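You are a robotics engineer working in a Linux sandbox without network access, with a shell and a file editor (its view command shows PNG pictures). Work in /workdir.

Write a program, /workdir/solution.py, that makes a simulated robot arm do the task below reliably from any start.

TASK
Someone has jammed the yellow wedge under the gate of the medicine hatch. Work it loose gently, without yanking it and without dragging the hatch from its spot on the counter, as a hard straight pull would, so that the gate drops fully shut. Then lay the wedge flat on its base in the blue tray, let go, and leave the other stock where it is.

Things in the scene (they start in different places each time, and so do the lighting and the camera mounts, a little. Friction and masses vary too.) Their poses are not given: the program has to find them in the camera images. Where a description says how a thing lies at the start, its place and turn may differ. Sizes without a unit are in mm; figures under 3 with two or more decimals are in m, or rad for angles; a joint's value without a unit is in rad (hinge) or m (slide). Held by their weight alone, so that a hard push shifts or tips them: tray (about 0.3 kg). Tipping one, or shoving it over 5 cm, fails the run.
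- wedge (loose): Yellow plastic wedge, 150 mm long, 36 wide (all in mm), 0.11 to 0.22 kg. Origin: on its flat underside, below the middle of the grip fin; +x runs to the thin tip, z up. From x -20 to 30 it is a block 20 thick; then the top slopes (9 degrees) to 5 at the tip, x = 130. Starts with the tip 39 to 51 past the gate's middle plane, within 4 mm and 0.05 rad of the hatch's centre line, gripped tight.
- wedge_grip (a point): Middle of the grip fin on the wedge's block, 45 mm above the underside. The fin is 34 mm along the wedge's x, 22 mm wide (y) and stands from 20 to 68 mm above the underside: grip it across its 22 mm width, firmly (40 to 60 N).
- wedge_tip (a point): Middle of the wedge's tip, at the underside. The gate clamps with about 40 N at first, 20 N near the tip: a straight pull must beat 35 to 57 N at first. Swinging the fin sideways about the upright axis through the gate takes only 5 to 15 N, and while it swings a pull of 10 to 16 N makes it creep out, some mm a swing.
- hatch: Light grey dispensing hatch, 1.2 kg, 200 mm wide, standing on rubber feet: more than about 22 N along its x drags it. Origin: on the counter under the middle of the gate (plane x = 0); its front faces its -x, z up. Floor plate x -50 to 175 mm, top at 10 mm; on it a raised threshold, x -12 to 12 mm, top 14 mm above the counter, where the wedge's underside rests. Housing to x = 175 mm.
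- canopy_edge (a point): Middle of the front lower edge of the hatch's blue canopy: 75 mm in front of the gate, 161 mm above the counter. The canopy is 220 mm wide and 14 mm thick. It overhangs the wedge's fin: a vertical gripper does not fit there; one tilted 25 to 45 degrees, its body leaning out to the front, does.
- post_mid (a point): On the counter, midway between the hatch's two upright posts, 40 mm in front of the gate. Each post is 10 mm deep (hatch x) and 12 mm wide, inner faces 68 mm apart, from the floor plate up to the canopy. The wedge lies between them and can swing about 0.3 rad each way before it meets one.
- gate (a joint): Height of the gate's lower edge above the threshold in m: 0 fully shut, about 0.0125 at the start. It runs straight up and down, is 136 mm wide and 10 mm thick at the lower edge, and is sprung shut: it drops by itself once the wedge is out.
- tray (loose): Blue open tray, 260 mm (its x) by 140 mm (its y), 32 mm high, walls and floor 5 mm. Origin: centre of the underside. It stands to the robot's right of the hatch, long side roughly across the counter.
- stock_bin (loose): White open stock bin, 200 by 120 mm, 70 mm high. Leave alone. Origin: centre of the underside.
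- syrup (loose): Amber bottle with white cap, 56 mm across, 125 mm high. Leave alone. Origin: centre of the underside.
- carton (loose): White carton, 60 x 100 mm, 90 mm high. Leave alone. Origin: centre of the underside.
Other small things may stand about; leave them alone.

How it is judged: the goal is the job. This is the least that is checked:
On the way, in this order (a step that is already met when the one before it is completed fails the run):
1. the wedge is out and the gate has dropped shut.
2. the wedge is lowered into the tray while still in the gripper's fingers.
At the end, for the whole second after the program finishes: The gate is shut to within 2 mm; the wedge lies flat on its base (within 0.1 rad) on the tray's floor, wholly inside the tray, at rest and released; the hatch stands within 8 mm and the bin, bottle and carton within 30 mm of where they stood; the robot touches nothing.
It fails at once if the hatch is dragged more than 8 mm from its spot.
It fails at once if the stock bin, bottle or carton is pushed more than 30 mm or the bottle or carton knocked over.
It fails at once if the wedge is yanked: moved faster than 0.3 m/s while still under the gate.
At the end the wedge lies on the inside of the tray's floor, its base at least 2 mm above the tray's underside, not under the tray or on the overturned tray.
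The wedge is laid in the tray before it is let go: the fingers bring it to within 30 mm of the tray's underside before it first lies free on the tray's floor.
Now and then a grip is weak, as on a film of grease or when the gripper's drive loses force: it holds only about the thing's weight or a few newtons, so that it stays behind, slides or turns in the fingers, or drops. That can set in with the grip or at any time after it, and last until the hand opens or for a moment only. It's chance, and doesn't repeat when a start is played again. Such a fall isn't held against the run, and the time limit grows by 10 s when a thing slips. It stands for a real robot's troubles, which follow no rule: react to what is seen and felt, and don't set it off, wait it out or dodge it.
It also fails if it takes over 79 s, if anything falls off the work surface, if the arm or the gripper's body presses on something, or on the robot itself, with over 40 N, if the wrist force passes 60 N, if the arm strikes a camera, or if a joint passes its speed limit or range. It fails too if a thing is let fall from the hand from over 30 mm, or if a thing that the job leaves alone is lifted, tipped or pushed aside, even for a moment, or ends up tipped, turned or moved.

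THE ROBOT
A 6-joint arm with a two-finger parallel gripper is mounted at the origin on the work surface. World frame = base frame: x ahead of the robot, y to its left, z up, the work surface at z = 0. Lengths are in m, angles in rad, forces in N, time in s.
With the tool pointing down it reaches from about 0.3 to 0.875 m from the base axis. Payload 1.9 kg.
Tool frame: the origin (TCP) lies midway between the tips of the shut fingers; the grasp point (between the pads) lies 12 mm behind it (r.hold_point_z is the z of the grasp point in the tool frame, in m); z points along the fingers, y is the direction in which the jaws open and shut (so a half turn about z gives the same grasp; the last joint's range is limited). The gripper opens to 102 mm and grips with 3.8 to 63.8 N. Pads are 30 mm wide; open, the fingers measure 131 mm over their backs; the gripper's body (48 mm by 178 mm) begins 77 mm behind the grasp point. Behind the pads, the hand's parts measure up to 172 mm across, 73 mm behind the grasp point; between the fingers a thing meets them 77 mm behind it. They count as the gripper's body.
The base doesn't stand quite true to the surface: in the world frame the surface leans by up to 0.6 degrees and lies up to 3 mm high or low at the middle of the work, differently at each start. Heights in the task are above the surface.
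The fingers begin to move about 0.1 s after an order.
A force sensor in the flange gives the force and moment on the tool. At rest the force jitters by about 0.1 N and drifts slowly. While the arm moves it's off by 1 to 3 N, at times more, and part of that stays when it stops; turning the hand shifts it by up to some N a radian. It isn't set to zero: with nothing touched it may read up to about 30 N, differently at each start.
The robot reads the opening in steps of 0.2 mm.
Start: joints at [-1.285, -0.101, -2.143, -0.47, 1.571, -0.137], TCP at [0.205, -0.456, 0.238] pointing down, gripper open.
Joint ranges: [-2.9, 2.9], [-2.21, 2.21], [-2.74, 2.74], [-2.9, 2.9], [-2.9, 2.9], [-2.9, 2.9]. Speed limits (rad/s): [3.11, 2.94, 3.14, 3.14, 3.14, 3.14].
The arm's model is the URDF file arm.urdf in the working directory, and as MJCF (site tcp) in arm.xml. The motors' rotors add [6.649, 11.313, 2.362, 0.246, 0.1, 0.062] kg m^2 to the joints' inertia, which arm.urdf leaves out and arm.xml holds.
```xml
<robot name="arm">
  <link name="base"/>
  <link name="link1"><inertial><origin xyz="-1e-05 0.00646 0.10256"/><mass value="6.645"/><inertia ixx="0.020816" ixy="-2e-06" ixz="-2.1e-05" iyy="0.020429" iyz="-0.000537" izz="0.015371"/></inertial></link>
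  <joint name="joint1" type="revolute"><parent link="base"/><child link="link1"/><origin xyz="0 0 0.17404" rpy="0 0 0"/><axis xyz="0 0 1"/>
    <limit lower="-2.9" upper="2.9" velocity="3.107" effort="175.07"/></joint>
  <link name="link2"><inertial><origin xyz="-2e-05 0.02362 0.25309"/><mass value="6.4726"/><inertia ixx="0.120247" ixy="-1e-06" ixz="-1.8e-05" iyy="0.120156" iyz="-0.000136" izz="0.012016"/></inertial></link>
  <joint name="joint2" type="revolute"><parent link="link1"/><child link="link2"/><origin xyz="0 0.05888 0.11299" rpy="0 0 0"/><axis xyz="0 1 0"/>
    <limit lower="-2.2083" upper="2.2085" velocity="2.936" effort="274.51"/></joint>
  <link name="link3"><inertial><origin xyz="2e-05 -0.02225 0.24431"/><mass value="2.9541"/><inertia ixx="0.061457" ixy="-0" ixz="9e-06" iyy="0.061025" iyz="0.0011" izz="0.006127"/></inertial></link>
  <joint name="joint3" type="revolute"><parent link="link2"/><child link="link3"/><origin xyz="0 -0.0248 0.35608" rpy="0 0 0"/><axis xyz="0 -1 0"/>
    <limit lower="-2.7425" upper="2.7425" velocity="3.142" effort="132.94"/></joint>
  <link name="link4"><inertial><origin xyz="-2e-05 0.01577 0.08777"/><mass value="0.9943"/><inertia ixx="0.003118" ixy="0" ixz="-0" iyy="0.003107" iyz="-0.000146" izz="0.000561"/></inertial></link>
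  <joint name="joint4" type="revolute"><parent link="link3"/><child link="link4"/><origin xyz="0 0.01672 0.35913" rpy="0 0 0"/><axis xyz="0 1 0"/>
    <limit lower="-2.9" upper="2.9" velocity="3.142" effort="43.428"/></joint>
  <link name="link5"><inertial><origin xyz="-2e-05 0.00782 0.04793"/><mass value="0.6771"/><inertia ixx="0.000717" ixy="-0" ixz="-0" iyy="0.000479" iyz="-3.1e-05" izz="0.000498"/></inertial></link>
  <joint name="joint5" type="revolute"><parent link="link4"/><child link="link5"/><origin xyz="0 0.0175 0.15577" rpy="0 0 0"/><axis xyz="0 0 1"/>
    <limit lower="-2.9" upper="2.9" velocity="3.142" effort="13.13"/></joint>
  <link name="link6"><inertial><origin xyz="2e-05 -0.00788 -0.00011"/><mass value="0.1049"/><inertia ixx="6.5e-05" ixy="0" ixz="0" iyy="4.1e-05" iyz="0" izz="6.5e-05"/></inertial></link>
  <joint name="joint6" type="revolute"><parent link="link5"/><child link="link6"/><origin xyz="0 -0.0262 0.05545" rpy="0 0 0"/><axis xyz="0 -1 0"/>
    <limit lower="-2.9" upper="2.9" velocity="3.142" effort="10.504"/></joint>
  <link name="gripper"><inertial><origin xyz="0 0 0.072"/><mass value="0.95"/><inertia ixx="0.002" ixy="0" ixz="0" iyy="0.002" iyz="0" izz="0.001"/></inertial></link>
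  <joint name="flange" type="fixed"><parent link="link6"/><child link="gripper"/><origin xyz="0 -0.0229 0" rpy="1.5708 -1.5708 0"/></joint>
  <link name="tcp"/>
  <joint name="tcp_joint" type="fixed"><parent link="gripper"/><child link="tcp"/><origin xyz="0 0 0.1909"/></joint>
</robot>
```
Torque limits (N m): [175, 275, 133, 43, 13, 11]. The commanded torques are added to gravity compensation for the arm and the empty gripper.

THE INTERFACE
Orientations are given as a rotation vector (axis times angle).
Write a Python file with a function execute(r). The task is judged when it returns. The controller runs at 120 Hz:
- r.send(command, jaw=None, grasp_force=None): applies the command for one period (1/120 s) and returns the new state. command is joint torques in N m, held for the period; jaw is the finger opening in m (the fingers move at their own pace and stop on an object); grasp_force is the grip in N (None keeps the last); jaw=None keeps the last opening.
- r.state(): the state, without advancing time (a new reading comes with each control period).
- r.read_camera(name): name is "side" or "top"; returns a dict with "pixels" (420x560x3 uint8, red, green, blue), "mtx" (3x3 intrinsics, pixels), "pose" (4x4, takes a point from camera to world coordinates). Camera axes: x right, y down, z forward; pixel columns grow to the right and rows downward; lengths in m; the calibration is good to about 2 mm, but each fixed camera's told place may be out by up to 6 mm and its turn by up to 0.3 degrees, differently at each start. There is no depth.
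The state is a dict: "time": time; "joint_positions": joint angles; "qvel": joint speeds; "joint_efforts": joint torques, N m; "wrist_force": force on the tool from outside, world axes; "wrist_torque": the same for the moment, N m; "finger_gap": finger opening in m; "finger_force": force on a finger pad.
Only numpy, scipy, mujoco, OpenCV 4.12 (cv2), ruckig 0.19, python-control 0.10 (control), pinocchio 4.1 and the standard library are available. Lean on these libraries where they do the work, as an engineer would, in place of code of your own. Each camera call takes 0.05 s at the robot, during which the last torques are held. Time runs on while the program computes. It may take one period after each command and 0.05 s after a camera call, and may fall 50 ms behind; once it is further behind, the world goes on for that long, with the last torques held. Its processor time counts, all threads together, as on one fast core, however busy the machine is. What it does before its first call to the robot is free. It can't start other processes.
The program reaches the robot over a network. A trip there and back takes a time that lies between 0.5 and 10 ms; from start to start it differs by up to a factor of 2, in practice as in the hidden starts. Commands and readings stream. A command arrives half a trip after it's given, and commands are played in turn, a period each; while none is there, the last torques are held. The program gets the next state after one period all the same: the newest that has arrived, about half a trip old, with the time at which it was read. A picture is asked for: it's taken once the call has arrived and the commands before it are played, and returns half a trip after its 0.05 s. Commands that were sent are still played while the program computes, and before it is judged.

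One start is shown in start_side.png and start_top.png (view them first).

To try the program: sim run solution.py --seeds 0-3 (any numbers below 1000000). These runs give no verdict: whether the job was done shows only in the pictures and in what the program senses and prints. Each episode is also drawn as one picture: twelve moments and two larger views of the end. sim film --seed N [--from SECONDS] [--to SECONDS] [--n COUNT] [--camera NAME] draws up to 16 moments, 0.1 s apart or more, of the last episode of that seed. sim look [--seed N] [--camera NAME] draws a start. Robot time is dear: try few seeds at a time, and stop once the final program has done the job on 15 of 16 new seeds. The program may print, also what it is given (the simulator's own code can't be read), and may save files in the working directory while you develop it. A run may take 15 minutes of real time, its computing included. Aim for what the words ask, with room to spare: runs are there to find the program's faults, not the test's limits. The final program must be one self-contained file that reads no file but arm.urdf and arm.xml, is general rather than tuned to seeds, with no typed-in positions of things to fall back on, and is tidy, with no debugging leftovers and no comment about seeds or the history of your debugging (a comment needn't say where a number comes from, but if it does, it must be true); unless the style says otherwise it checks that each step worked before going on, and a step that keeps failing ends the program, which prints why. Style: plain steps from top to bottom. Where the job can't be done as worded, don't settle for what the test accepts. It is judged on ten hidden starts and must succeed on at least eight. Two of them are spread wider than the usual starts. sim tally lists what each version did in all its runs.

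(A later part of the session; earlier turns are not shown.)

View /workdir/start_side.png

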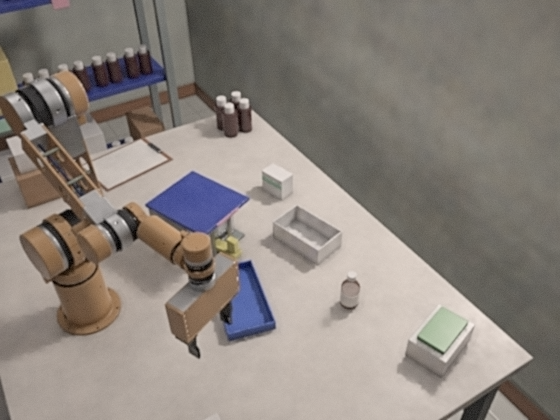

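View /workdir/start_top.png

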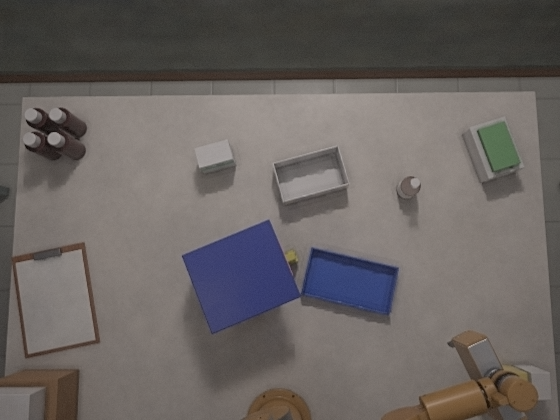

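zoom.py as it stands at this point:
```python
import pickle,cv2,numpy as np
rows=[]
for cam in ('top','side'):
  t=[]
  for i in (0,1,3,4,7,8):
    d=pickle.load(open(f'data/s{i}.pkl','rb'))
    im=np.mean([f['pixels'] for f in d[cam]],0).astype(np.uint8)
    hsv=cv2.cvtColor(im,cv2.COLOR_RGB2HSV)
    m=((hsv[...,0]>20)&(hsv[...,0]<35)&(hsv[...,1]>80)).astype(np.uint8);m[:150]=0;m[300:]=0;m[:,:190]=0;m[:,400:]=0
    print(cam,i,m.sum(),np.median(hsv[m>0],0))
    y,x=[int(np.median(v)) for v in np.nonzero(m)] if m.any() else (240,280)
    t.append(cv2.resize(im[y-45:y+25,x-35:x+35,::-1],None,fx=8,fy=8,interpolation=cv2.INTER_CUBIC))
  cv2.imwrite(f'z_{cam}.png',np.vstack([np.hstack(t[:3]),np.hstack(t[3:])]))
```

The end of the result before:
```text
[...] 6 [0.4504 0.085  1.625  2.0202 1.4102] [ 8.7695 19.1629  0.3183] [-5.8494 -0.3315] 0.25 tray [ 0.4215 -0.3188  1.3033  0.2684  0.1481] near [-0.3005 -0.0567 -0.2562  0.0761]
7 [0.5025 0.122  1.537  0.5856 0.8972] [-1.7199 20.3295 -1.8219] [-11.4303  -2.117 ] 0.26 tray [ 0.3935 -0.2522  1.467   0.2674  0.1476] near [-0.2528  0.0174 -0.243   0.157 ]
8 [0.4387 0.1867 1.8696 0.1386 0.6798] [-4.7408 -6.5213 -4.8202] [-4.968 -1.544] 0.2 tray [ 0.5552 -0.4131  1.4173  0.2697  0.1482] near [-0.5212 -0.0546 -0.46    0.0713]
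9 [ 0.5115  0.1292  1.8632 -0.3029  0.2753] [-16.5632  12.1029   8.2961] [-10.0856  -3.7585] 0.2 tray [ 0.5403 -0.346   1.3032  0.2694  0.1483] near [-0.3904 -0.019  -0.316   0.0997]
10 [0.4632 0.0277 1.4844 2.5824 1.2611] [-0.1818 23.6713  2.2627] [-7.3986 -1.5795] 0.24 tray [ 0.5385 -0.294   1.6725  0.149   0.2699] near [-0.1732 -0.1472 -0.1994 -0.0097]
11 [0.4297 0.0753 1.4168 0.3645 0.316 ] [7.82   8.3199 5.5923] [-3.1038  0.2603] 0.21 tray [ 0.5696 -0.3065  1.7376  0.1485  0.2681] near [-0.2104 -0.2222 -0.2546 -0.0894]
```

```bash
cd /workdir; cat > ident.py <<'E'
import numpy as np, pickle, mujoco, time
def execute(r):
    m=mujoco.MjModel.from_xml_path('arm.xml'); m.opt.gravity[:]=0; d=mujoco.MjData(m); M=np.zeros((6,6))
    s=r.state(); q0=s['joint_positions'].copy(); log=[]; print(r.hold_point_z)
    A=np.array([.25,.12,-.15,.3,.3,.4])*np.array([1,-1,-1,1,1,1]); W=np.array([2.,2.6,3.1,2.3,3.4,2.9])
    for k in range(720):
        t=k/120
        qd=q0+A*(1-np.cos(W*t))/2; v=A*W*np.sin(W*t)/2; a=A*W*W*np.cos(W*t)/2
        d.qpos[:]=s['joint_positions']; d.qvel[:]=s['qvel']; mujoco.mj_forward(m,d)
        for j in range(6): mujoco.mj_mulM(m,d,M[j],np.eye(6)[j])
        tau=M@(a+300*(qd-d.qpos)+28*(v-d.qvel))+d.qfrc_bias
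        if 500<k<680: tau=tau+np.diag(M)*3*np.sign(np.sin(k*np.pi/5+.1))
        jaw=0.102 if k<60 else 0.0 if k<300 else 0.05
        log.append(dict(s,tau=tau,qd=qd)); s=r.send(tau,jaw,20)
    pickle.dump(log,open('data/ident.pkl','wb'))
E
sim run ident.py --seeds 0; python -c "import matplotlib" ; cat > t2.py <<'E'
import pickle,numpy as np,mujoco
np.set_printoptions(precision=3,suppress=True,linewidth=200)
L=pickle.load(open('data/ident.pkl','rb')); g=lambda k:np.array([l[k] for l in L])
t,q,v,tau=g('time'),g('joint_positions'),g('qvel'),g('tau')
print(t[:12],np.unique(np.diff(t).round(4),return_counts=True)); print('err',abs(g('qd')-q).max(0))
m=mujoco.MjModel.from_xml_path('arm.xml'); m.opt.gravity[:]=0; d=mujoco.MjData(m)
a=np.diff(v,axis=0)*120; inv=[]
for k in range(len(a)):
    d.qpos[:]=q[k];d.qvel[:]=v[k];d.qacc[:]=a[k];mujoco.mj_inverse(m,d);inv.append(d.qfrc_inverse.copy())
inv=np.array(inv)
for j in range(6):
    k=np.arange(10,700); k=k[abs(v[k,j])>.02]
    X=np.c_[np.array([tau[k-n,j] for n in range(5)]).T,np.sign(v[k,j]),v[k,j],np.ones(len(k))]
    c=np.linalg.lstsq(X,inv[k,j],rcond=None)[0]; print(j,c,(X@c-inv[k,j]).std())
print(g('finger_gap')[55:200:6],g('finger_force')[55:200:6],g('finger_gap')[295:400:6])
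print(np.c_[g('wrist_force'),g('wrist_torque')][::24])
E
python t2.py
```

```text
seed 0: ran (7.31 s)
  peaks (forces smoothed over 0.04 s; joint_speed as a share of its limit): {'wrist_N': 3.53, 'joint_speed': 0.21}
  printed:
    -0.0115
seed 0 drawn, picture: /workdir/pics/film_13_0.png
1 run
[0.    0.008 0.017 0.025 0.033 0.042 0.05  0.058 0.067 0.075 0.083 0.092] (array([0.008, 0.008]), array([479, 240]))
err [0.003 0.002 0.004 0.011 0.008 0.012]
0 [ 0.012  1.053 -0.084  0.028  0.031 -2.642 -2.444  0.022] 1.0458007839610588
1 [-0.006  1.017 -0.032  0.013  0.002 -2.832 -3.636  0.001] 1.9606012397709502
2 [ 0.12   0.984 -0.178  0.227 -0.036 -2.009 -1.916  0.008] 0.6403434730851237
3 [-0.359  1.292  0.301 -0.654  0.224 -0.615 -0.24   0.008] 0.15116987439207516
4 [ 0.007  1.293 -0.622  0.38  -0.009 -0.2   -0.168  0.   ] 0.028413467512781922
5 [ 0.011  0.952  0.008  0.001 -0.    -0.158 -0.118 -0.   ] 0.013923488075640061
[0.102 0.102 0.102 0.102 0.095 0.083 0.069 0.055 0.04  0.025 0.011 0.004 0.001 0.001 0.001 0.001 0.001 0.001 0.001 0.001 0.001 0.001 0.001 0.001 0.001] [0. 0. 0. 0. 0. 0. 0. 0. 0. 0. 0. 0. 0. 0. 0. 0. 0. 0. 0. 0. 0. 0. 0. 0. 0.] [0.001 0.001 0.001 0.001 0.007 0.019 0.033 0.044 0.048 0.049 0.05  0.05  0.05  0.05  0.05  0.05  0.05  0.05 ]
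[[ 2.675  4.642 -7.744  0.147 -0.018  0.041]
 [ 0.88   5.372 -8.706  0.139  0.106  0.051]
 [ 1.934  4.241 -7.039  0.099  0.115  0.04 ]
 [ 2.816  3.759 -6.985  0.073  0.175  0.062]
 [ 3.557  4.477 -6.494  0.053  0.208  0.065]
 [ 4.498  4.424 -6.371  0.014  0.195  0.058]
 [ 5.217  5.366 -6.127  0.021  0.113  0.048]
 [ 3.659  6.413 -6.745  0.017  0.034  0.046]
 [ 2.498  6.251 -6.922  0.012 -0.025  0.029]
 [ 1.19   5.322 -7.199  0.002 -0.059  0.029]
 [ 0.832  5.316 -7.407  0.027 -0.003  0.035]
 [-0.163  5.324 -7.505  0.058  0.09   0.046]
 [ 1.985  5.141 -8.529  0.054  0.193  0.073]
 [ 2.711  3.727 -7.769  0.092  0.275  0.081]
 [ 4.959  3.87  -8.408  0.15   0.314  0.084]
 [ 4.845  2.274 -6.746  0.208  0.237  0.089]
 [ 4.944  2.738 -6.976  0.214  0.144  0.083]
 [ 4.238  2.836 -6.737  0.175  0.036  0.061]
 [ 3.286  3.621 -9.049  0.084 -0.025  0.039]
 [ 3.403  3.845 -6.484  0.021 -0.054  0.019]
 [ 0.663  5.8   -6.939 -0.044 -0.009  0.026]
 [-1.025  4.565 -5.935 -0.128  0.307  0.115]
 [ 4.918  6.38  -6.029 -0.078 -0.254 -0.046]
 [-1.523  4.969 -5.936 -0.201  0.465  0.14 ]
 [ 0.628  5.447 -7.753  0.01   0.316  0.104]
 [ 5.193  4.52  -7.804  0.136  0.087  0.078]
 [ 1.655  2.301 -7.671  0.109  0.294  0.054]
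 [ 9.748  4.124 -9.167  0.24  -0.452  0.142]
 [ 1.165  4.677 -7.964  0.335  0.276  0.03 ]
 [ 4.489  3.872 -7.997  0.226  0.054  0.052]]
```

```bash
cd /workdir; cat > solution.py <<'E'
"""Work the wedge out from under the hatch's gate and lay it in the tray."""
import itertools

import cv2
import mujoco
import numpy as np
import ruckig
from scipy.optimize import least_squares
from scipy.spatial.transform import Rotation

cv2.setNumThreads(1)
DT = 1 / 120


class Trouble(Exception):
    """A step did not work."""


# ---------------------------------------------------------------- geometry

def box(x, y, z):
    """Corners, in m, of a box given by its limits in mm."""
    return np.array(list(itertools.product(x, y, z))) / 1000


def pose(position=(0, 0, 0), yaw=0.0, pitch=0.0, roll=0.0):
    T = np.eye(4)
    T[:3, :3] = Rotation.from_euler("ZYX", (yaw, pitch, roll)).as_matrix()
    T[:3, 3] = position
    return T


def apply(T, points):
    return np.asarray(points) @ T[:3, :3].T + T[:3, 3]


def yaw_of(T):
    return np.arctan2(T[1, 0], T[0, 0])


def turn_between(A, B):
    """Rotation vector, in world axes, that turns pose A into pose B."""
    return Rotation.from_matrix(B[:3, :3] @ A[:3, :3].T).as_rotvec()


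def displaced(T, shift=(0, 0, 0), turn=(0, 0, 0), about=None):
    """Pose T turned about a point (by default its origin) and then shifted, in world axes."""
    about = T[:3, 3] if about is None else about
    step = np.eye(4)
    step[:3, :3] = Rotation.from_rotvec(turn).as_matrix()
    step[:3, 3] = about - step[:3, :3] @ about + shift
    return step @ T


inv = np.linalg.inv
UP = np.array([0.0, 0.0, 1.0])

# Shapes, as lists of convex parts in each thing's own frame.
CANOPY = [box((-75, 175), (-110, 110), (161, 175))]
TRAY = [box((-130, 130), (-70, 70), (0, 32))]
WEDGE = [np.vstack([box((-20, 30), (-18, 18), (0, 20)), box((130,), (-18, 18), (0, 5))]),
         box((-17, 17), (-11, 11), (20, 68))]
THRESHOLD_TOP = 0.014
TRAY_FLOOR, TRAY_RIM = 0.005, 0.032
WEDGE_TIP, WEDGE_MIDDLE, WEDGE_BACK = 0.130, 0.055, -0.020
FIN_WIDTH, FIN_BACK = 0.022, -0.017


# ---------------------------------------------------------------- seeing

class Camera:
    """A fixed camera: its calibration and its latest, white-balanced picture."""

    def __init__(self, r, name):
        self.r, self.name = r, name
        self.shift = np.zeros(3)  # correction of the camera's told place

    def shoot(self):
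        frames = [self.r.read_camera(self.name) for _ in range(2)]
        self.mtx, self.told = np.array(frames[0]["mtx"]), np.array(frames[0]["pose"])
        rgb = np.mean([f["pixels"] for f in frames], axis=0, dtype=np.float32)
        workspace = self.project(box((200, 850), (-600, 600), (0, 180))).astype(np.int32)
        self.area = cv2.fillConvexPoly(np.zeros(rgb.shape[:2], np.uint8), cv2.convexHull(workspace), 1) > 0
        grey = np.median(rgb[self.area][::7], axis=0)
        self.rgb = rgb * (grey.mean() / grey)

    def project(self, points):
        p = (points - self.told[:3, 3] - self.shift) @ self.told[:3, :3] @ self.mtx.T
        return p[:, :2] / p[:, 2:]

    def on_plane(self, pixels, z):
        rays = np.c_[pixels, np.ones(len(pixels))] @ inv(self.mtx).T @ self.told[:3, :3].T
        eye = self.told[:3, 3] + self.shift
        return eye + rays * (z - eye[2]) / rays[:, 2:]

    def mask(self, colour):
        """Blue or yellow pixels, cut where the colour has fallen to about half its strength."""
        red, green, blue = cv2.split(self.rgb)
        chroma = blue - (red + green) / 2 if colour == "blue" else green - blue
        found = self.area & (chroma > 0.04 * (red + green + blue + 20))
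        found &= chroma > 0.45 * cv2.dilate(chroma, np.ones((5, 5)))
        if colour == "yellow":
            found &= (red - green < 0.8 * chroma) & (green - red < 0.35 * chroma)
        return found.astype(np.uint8)

    def outside(self, shape, T, pixels):
        """How far each pixel lies outside (+) or inside (-) the outline of a shape at pose T."""
        distances = []
        for part in shape:
            points = self.project(apply(T, part))
            corners = points[cv2.convexHull(points.astype(np.float32), returnPoints=False)[:, 0]]
            edges = np.roll(corners, -1, axis=0) - corners
            normals = edges[:, ::-1] * (1, -1) / np.hypot(*edges.T)[:, None]
            distances.append((pixels @ normals.T - (corners * normals).sum(1)).max(1))
        return np.min(distances, axis=0)

    def covered(self, shape, T, grow):
        """Mask of the pixels that a shape at pose T covers, grown by some pixels."""
        mask = np.zeros(self.area.shape, np.uint8)
        for part in shape:
            cv2.fillConvexPoly(mask, cv2.convexHull(self.project(apply(T, part)).round().astype(np.int32)), 1)
        return cv2.dilate(mask, np.ones((2 * grow + 1,) * 2)) > 0


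def largest_blob(mask, what, min_area, bridge=1):
    """The largest patch of a mask; pieces less than `bridge` pixels apart count as one."""
    count, labels = cv2.connectedComponents(cv2.dilate(mask, np.ones((bridge, bridge))))
    areas = np.bincount(labels[mask > 0], minlength=count)
    if areas.max() < min_area:
        raise Trouble(f"the {what} is not to be seen")
    return mask * (labels == areas.argmax())


def outline(mask):
    """Up to some 150 points on a mask's border, to a third of a pixel."""
    x, y, w, h = cv2.boundingRect(mask)
    fine = cv2.resize(np.pad(mask[y:y + h, x:x + w], 1) * 255, None, fx=3, fy=3) // 128
    points = np.vstack(cv2.findContours(fine, cv2.RETR_EXTERNAL, cv2.CHAIN_APPROX_NONE)[0])[:, 0]
    return (points[::max(1, len(points) // 120)] - 1) / 3 + (x - 1, y - 1)


def fit_rectangle(top, mask, shape, what):
    """Pose on the counter of a box-shaped thing from its patch in the top view."""
    pixels = outline(mask)
    height, middle = shape[0][:, 2].max(), shape[0][:, 0].mean()
    centre, sides, angle = cv2.minAreaRect(top.on_plane(pixels, height)[:, :2].astype(np.float32))
    yaw = (np.radians(angle) + (np.pi / 2 if sides[0] < sides[1] else 0)) % np.pi
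    start = (centre[0] - middle * np.cos(yaw), centre[1] - middle * np.sin(yaw), yaw)
    fit = least_squares(lambda x: top.outside(shape, pose((x[0], x[1], 0), x[2]), pixels), start,
                        loss="cauchy", x_scale=(1, 1, 10), max_nfev=20)
    if np.median(abs(fit.fun)) > 1.5:
        raise Trouble(f"the blue patch taken for the {what} has the wrong shape")
    return pose((fit.x[0], fit.x[1], 0), fit.x[2])


def find_hatch(top):
    """The canopy is the only blue thing wide enough to hold a square of 170 mm."""
    blue = top.mask("blue")
    width = cv2.distanceTransform(blue, cv2.DIST_L2, 5)
    core = largest_blob((width > 0.75 * width.max()).astype(np.uint8), "canopy", 50)
    reach = 2 * int(0.75 * width.max() + 3) + 1
    core = cv2.dilate(core, cv2.getStructuringElement(cv2.MORPH_ELLIPSE, (reach, reach)))
    hatch = fit_rectangle(top, largest_blob(blue & core, "canopy", 3000), CANOPY, "canopy")
    return hatch


def find_tray(top, hatch):
    blue = top.mask("blue") * ~top.covered(CANOPY, hatch, 2)
    return fit_rectangle(top, largest_blob(blue, "tray", 1500, bridge=5), TRAY, "tray")


def wedge_outline(camera, hatch, region):
    """Border of the wedge's yellow patch within a world region, less the canopy's edge."""
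    yellow = camera.mask("yellow") * camera.covered([region], np.eye(4), 0)
    pixels = outline(largest_blob(yellow, "wedge", 20, bridge=7))
    return pixels[camera.outside(CANOPY, hatch, pixels) > 2]


def misfit(camera, wedge, pixels):
    """Outline errors; points inside the outline count less, as parts of the wedge may be hidden."""
    distance = camera.outside(WEDGE, wedge, pixels)
    return np.where(distance > 0, distance, -np.sqrt(np.log1p(distance ** 2)))


def find_jammed_wedge(top, side, hatch):
    """The wedge's pose at the start. Also shifts the side camera to agree with the top one."""
    region = apply(hatch, box((-130, 0), (-45, 45), (0, 100)))
    above, beside = (wedge_outline(camera, hatch, region) for camera in (top, side))

    def wedge(x):
        return hatch @ pose((0, x[1], THRESHOLD_TOP), x[2]) @ pose((x[0], 0, 0))

    def errors(x):
        side.shift = np.array([x[3], x[4], 0])
        expected = (x - start) / (0.003, 0.002, 0.015, 0.01, 0.01)
        return np.r_[misfit(top, wedge(x), above), misfit(side, wedge(x), beside), expected]

    start = np.array([0.045 - WEDGE_TIP, 0, 0, 0, 0])
    fit = least_squares(errors, start, x_scale=(1, 1, 10, 1, 1), max_nfev=25)
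    side.shift = np.array([fit.x[3], fit.x[4], 0])
    print('jam', fit.x.round(4), np.sqrt(np.mean(fit.fun**2)).round(2))
    return wedge(fit.x)


# ---------------------------------------------------------------- moving

def profile(duration_at_speed, ramp):
    """Progress from 0 to 1, a value a period, with speed reached in about `ramp` seconds."""
    limits = ruckig.InputParameter(1)
    speed = 1 / max(duration_at_speed, 0.02)
    limits.target_position = [1.0]
    limits.max_velocity, limits.max_acceleration = [speed], [1.5 * speed / ramp]
    limits.max_jerk = [4.5 * speed / ramp ** 2]
    path = ruckig.Trajectory(1)
    ruckig.Ruckig(1).calculate(limits, path)
    return [path.at_time(min(t, path.duration))[0][0] for t in np.arange(DT, path.duration + DT, DT)]


class Arm:
    """Computed-torque control of the grasp point's pose, with a zeroed force sensor."""

    KP, KD, KI = 600.0, 38.0, 2500.0
    COULOMB = np.array([2.2, 2.4, 1.7, 0.5, 0.17, 0.13])
    VISCOUS = np.array([2.4, 3.2, 1.9, 0.25, 0.17, 0.12])

    def __init__(self, r):
        self.model = mujoco.MjModel.from_xml_path("arm.xml")
        self.model.opt.gravity[:] = 0
        self.model.site("tcp").pos[2] += r.hold_point_z
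        self.data = mujoco.MjData(self.model)
        self.r, self.state = r, r.state()
        self.jaw, self.grip = self.state["finger_gap"], 20.0
        self.zero, self.reading = np.zeros(6), self.raw_wrench()
        self.restart()

    def kinematics(self, q):
        self.data.qpos[:] = q
        mujoco.mj_kinematics(self.model, self.data)
        mujoco.mj_comPos(self.model, self.data)
        T, J = np.eye(4), np.zeros((6, 6))
        T[:3, :3], T[:3, 3] = self.data.site_xmat[0].reshape(3, 3), self.data.site_xpos[0]
        mujoco.mj_jacSite(self.model, self.data, J[:3], J[3:], 0)
        return T, J

    def restart(self):
        """Take up control from where the arm is."""
        self.state = self.r.state()
        self.q = np.array(self.state["joint_positions"])
        self.speed, self.acceleration, self.integral = np.zeros((3, 6))
        self.target = self.kinematics(self.q)[0]

    def relax(self):
        """Leave the arm to gravity compensation and friction, so that it stays put while we compute."""
        self.hold(0.15)
        self.r.send(np.zeros(6))

    def raw_wrench(self):
        return np.r_[self.state["wrist_force"], self.state["wrist_torque"]]

    @property
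    def actual(self):
        return self.kinematics(self.state["joint_positions"])[0]

    @property
    def force(self):
        return (self.reading - self.zero)[:3]

    @property
    def gap(self):
        return self.state["finger_gap"]

    def step(self, target):
        """One control period towards a pose that is close to the last one."""
        T, J = self.kinematics(self.q)
        error = np.r_[target[:3, 3] - T[:3, 3], turn_between(T, target)]
        speed = np.linalg.solve(J.T @ J + 1e-6 * np.eye(6), J.T @ error) / DT
        q = self.q + speed * DT
        if abs(speed).max() > 2.5 or (abs(q) > self.model.jnt_range[:, 1] - 0.03).any():
            raise Trouble("the pose is out of the arm's reach")
        self.acceleration += 0.5 * (np.clip((speed - self.speed) / DT, -10, 10) - self.acceleration)
        lag = self.q - self.state["joint_positions"]
        self.integral = np.clip(self.integral + self.KI * lag * DT, -25, 25)
        self.data.qpos[:], self.data.qvel[:] = self.state["joint_positions"], speed
        self.data.qacc[:] = self.acceleration + self.KP * lag + self.KD * (speed - self.state["qvel"]) + self.integral
        self.model.opt.disableflags = mujoco.mjtDisableBit.mjDSBL_CONSTRAINT
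        mujoco.mj_inverse(self.model, self.data)
        torque = self.data.qfrc_inverse + self.COULOMB * np.tanh(speed / 0.015) + self.VISCOUS * speed
        self.q, self.speed, self.target = q, speed, target
        self.state = self.r.send(torque, self.jaw, self.grip)
        self.reading += 0.35 * (self.raw_wrench() - self.reading)

    def hold(self, seconds):
        for _ in range(round(seconds / DT)):
            self.step(self.target)

    def tare(self):
        self.hold(0.1)
        readings = []
        for _ in range(12):
            self.step(self.target)
            readings.append(self.raw_wrench())
        self.zero = np.mean(readings, axis=0)

    def move(self, goal, speed, until=None, ramp=0.35):
        """Straight move at `speed` m/s. Returns True if `until()` cut it short."""
        start = self.target
        shift, turn = goal[:3, 3] - start[:3, 3], turn_between(start, goal)
        for s in profile(max(np.linalg.norm(shift), 0.3 * np.linalg.norm(turn)) / speed, ramp):
            self.step(displaced(start, s * shift, s * turn))
            if until and until():
                return True
        return False


TILT = np.radians(35)
GRIP_HEIGHT = 0.047
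# The hand in the wedge's frame: jaws across the fin, leaning away from the tip.
GRASP = pose((0, 0, GRIP_HEIGHT), pitch=-TILT) @ pose(roll=np.pi)


def execute(r):
    arm = Arm(r)
    top, side = Camera(r, "top"), Camera(r, "side")
    lookout = displaced(arm.target, turn=-0.35 * UP, about=np.zeros(3))
    arm.move(lookout, 0.4)
    arm.relax()
    top.shoot(); side.shoot()
    hatch = find_hatch(top)
    tray = find_tray(top, hatch)
    wedge = find_jammed_wedge(top, side, hatch)
    arm.restart()
    print('t', arm.state['time'])
    grasp = min((GRASP, GRASP @ pose(yaw=np.pi)), key=lambda g: np.linalg.norm(turn_between(arm.target, wedge @ g)))
    ahead = wedge[:3, 0]
    reach = -r.hold_point_z * np.sin(TILT) + 0.015 * np.cos(TILT)
    touch = displaced(wedge @ grasp, (FIN_BACK - reach) * ahead)
    arm.jaw = 0.008
    arm.move(displaced(touch, -0.05 * ahead + 0.1 * UP), 0.4)
    arm.move(displaced(touch, -0.018 * ahead), 0.2)
    arm.tare()
    print(arm.move(displaced(touch, 0.018 * ahead), 0.02, lambda: arm.force @ ahead < -2.5, 0.2))
    err = (arm.actual[:3, 3] - touch[:3, 3]) @ ahead
    print('touch', err, arm.state['time'], (arm.reading-arm.zero).round(3))
    hatch, tray, wedge, touch = (displaced(T, err * ahead) for T in (hatch, tray, wedge, touch))
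    arm.move(displaced(touch, -0.004 * ahead), 0.05, ramp=0.15)
    arm.jaw = 0.06
    arm.hold(0.3)
    arm.move(wedge @ grasp, 0.08, ramp=0.2)
    arm.tare()
    left = wedge[:3, 1]
    arm.grip = 55
    for k in range(180):
        arm.jaw = max(arm.jaw - 0.045 * DT, 0)
        arm.step(displaced(arm.target, np.clip(0.005 * (arm.force @ left), -.03, .03) * DT * left))
    err = (arm.actual[:3, 3] - (wedge @ grasp)[:3, 3]) @ left
    print('grip', err, arm.gap, arm.state['time'], (arm.reading-arm.zero).round(3))
    hatch, tray, wedge = (displaced(T, err * left) for T in (hatch, tray, wedge))
    yaw0 = yaw_of(inv(hatch) @ wedge)
    r.extra = []
    for k in range(120 * 25):
        t = k * DT
        wedge = arm.target @ inv(grasp)
        local = inv(hatch) @ wedge
        depth = -local[0, 3] / local[0, 0]
        pivot = apply(wedge, (depth, 0, 0))
        offset = apply(inv(hatch), pivot)[1]
        f = wedge[:3, :3].T @ arm.force
        fade = min(t / 0.6, 1)
        yaw = yaw0 * (1 - fade) + fade * 0.17 * np.sin(2 * np.pi * 0.8 * t)
        v = np.array([np.clip(0.004 * (f[0] - 12 * fade), -0.02, 0.02), 0.0005 * f[1] - 1.0 * offset, 0.001 * (f[2] - 1)])
        arm.step(displaced(arm.target, wedge[:3, :3] @ v * DT, (yaw - yaw_of(local)) * UP, pivot))
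        r.extra.append(np.r_[arm.state['time'], depth, offset, yaw, local[2, 3], f, (arm.reading - arm.zero)[3:] @ wedge[:3, :3], arm.gap, arm.state['finger_force'], (arm.actual[:3, 3] - arm.target[:3, 3]) @ wedge[:3, :3]])
        if depth > 0.148 or arm.gap < 0.015:
            break
    print('out', arm.state['time'])
    arm.move(displaced(arm.target, 0.04 * UP), 0.1)
    arm.move(displaced(arm.target, -0.05 * hatch[:3, 0]), 0.1)
    place = tray @ pose((-WEDGE_MIDDLE, 0, TRAY_FLOOR)) @ grasp
    arm.move(displaced(place, 0.045 * UP), 0.15)
    arm.tare()
    print(arm.move(displaced(place, -0.012 * UP), 0.03, lambda: arm.force[2] > 4), arm.actual[2, 3] - place[2, 3])
    arm.jaw = 0.06
    arm.hold(0.5)
    arm.move(displaced(arm.target, 0.15 * UP), 0.25)
    arm.move(lookout, 0.4)
    arm.relax()
    h0 = find_hatch(top)
    top.shoot(); side.shoot()
    h1 = inv(h0) @ find_hatch(top)
    print('hatch moved', h1[:2, 3] * 1000, yaw_of(h1))
E
cat > wrap.txt <<'E'

import pickle, hashlib
_execute = execute
class Rec:
    def __init__(s, r): s.r=r; s.log=[]; s.frames=[]; s.hold_point_z=r.hold_point_z; s.extra=[]
    def state(s): return s.r.state()
    def send(s, c, jaw=None, grasp_force=None):
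        if FAULT: jaw, grasp_force = FAULT(s, jaw, grasp_force)
        st=s.r.send(c,jaw,grasp_force); s.log.append(dict(st,tau=np.array(c),jaw=jaw,grip=grasp_force)); return st
    def read_camera(s,n):
        f=s.r.read_camera(n); s.frames.append((n,f)); return f
FAULT=None
def execute(r):
    rec=Rec(r)
    try: _execute(rec)
    finally:
        h=hashlib.md5(np.array(rec.frames[0][1]['pose']).tobytes()).hexdigest()[:6]
        pickle.dump(dict(log=rec.log,frames=rec.frames,extra=rec.extra),open(f'data/r_{h}.pkl','wb')); print('log',h)
E
cat > t3.py <<'E'
from solution import *
import pickle,time
np.set_printoptions(precision=4,suppress=True,linewidth=200)
class R:
    def __init__(s,d): s.d=d;s.k=0
    def read_camera(s,n): s.k+=1; return s.d[n][s.k%2]
ims=[]
for i in range(12):
    r=R(pickle.load(open(f'data/s{i}.pkl','rb'))); top,side=Camera(r,'top'),Camera(r,'side')
    t=time.time(); top.shoot(); side.shoot(); h=find_hatch(top); tr=find_tray(top,h); w=find_jammed_wedge(top,side,h)
    print(i,h[:2,3],yaw_of(h),tr[:2,3],yaw_of(tr),time.time()-t)
    for c in (top,side):
        x,y=c.project(w[None,:3,3])[0].astype(int)-(17,22)
        im=cv2.resize(c.rgb[y:y+35,x:x+35,::-1].clip(0,255).astype(np.uint8),None,fx=8,fy=8,interpolation=cv2.INTER_CUBIC)
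        for p in WEDGE: cv2.polylines(im,[cv2.convexHull(((c.project(apply(w,p))-(x,y)+.5)*8).astype(np.int32))],True,(0,0,255))
        for p in wedge_outline(c,h,apply(h, box((-130, 0), (-45, 45), (0, 100)))): cv2.circle(im,((p-(x,y)+.5)*8).astype(int),1,(0,255,0))
        ims.append(im)
cv2.imwrite('z.png',np.vstack([np.hstack(ims[k:k+6]) for k in range(0,24,6)]))
E
python t3.py
```

View /workdir/z.png

```text
jam [-0.0818  0.0025  0.0291  0.0089  0.0017] 0.94
0 [0.5571 0.0732] 1.4070396831997494 [ 0.5709 -0.2329] 1.8557770097891977 0.08556532859802246
jam [-0.0871  0.0043  0.0295 -0.0009  0.0181] 1.13
1 [0.4918 0.1111] 1.96689837409786 [ 0.4848 -0.2097] 1.5086825065160205 0.05984091758728027
jam [-0.084  -0.0024  0.0074  0.0002 -0.0083] 0.8
2 [0.5522 0.138 ] 1.4530884838421905 [ 0.497  -0.2439] 1.5761622452903292 0.07120156288146973
jam [-0.0872 -0.002  -0.0041  0.0052  0.0065] 0.82
3 [0.5431 0.0189] 1.7447467180406533 [ 0.3838 -0.2337] 1.5792028491341017 0.11566042900085449
jam [-0.0869  0.004   0.012   0.0006 -0.0042] 0.75
4 [0.575  0.2373] 1.4429354479595988 [ 0.4145 -0.1263] 1.5753602238530362 0.10763263702392578
jam [-0.0859 -0.0014 -0.0129 -0.0005 -0.0046] 0.84
5 [0.5761 0.0528] 1.5614429561564163 [ 0.5023 -0.3271] 1.5792206103477375 0.1029050350189209
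jam [-0.0857  0.0144  0.1624 -0.0008 -0.0067] 2.02
6 [0.4502 0.0866] 1.621727254912234 [ 0.4208 -0.3197] 1.3043324279131971 0.10804438591003418
jam [-0.0805 -0.0029  0.0213  0.0046 -0.0085] 0.84
7 [0.5023 0.1227] 1.533423997535942 [ 0.3934 -0.2525] 1.4664825351734896 0.14867854118347168
jam [-0.0883 -0.0004  0.0005  0.004   0.0084] 0.74
8 [0.4384 0.187 ] 1.8654618370218072 [ 0.5559 -0.4156] 1.415729599655905 0.10121965408325195
jam [-0.0824  0.0026 -0.0028  0.0176 -0.0065] 0.9
9 [0.5114 0.129 ] 1.860035740944305 [ 0.5408 -0.3475] 1.301729838630542 0.11942481994628906
jam [-0.0889 -0.0005 -0.033   0.0023 -0.0062] 0.94
10 [0.4634 0.0295] 1.487384248467693 [ 0.5387 -0.2951] 1.6721527456045477 0.16988110542297363
jam [-0.0823  0.0049  0.0921 -0.0069 -0.0017] 1.01
11 [0.4298 0.0759] 1.4194485562243784 [ 0.5702 -0.3079] 1.7320624271545877 0.11025691032409668
```

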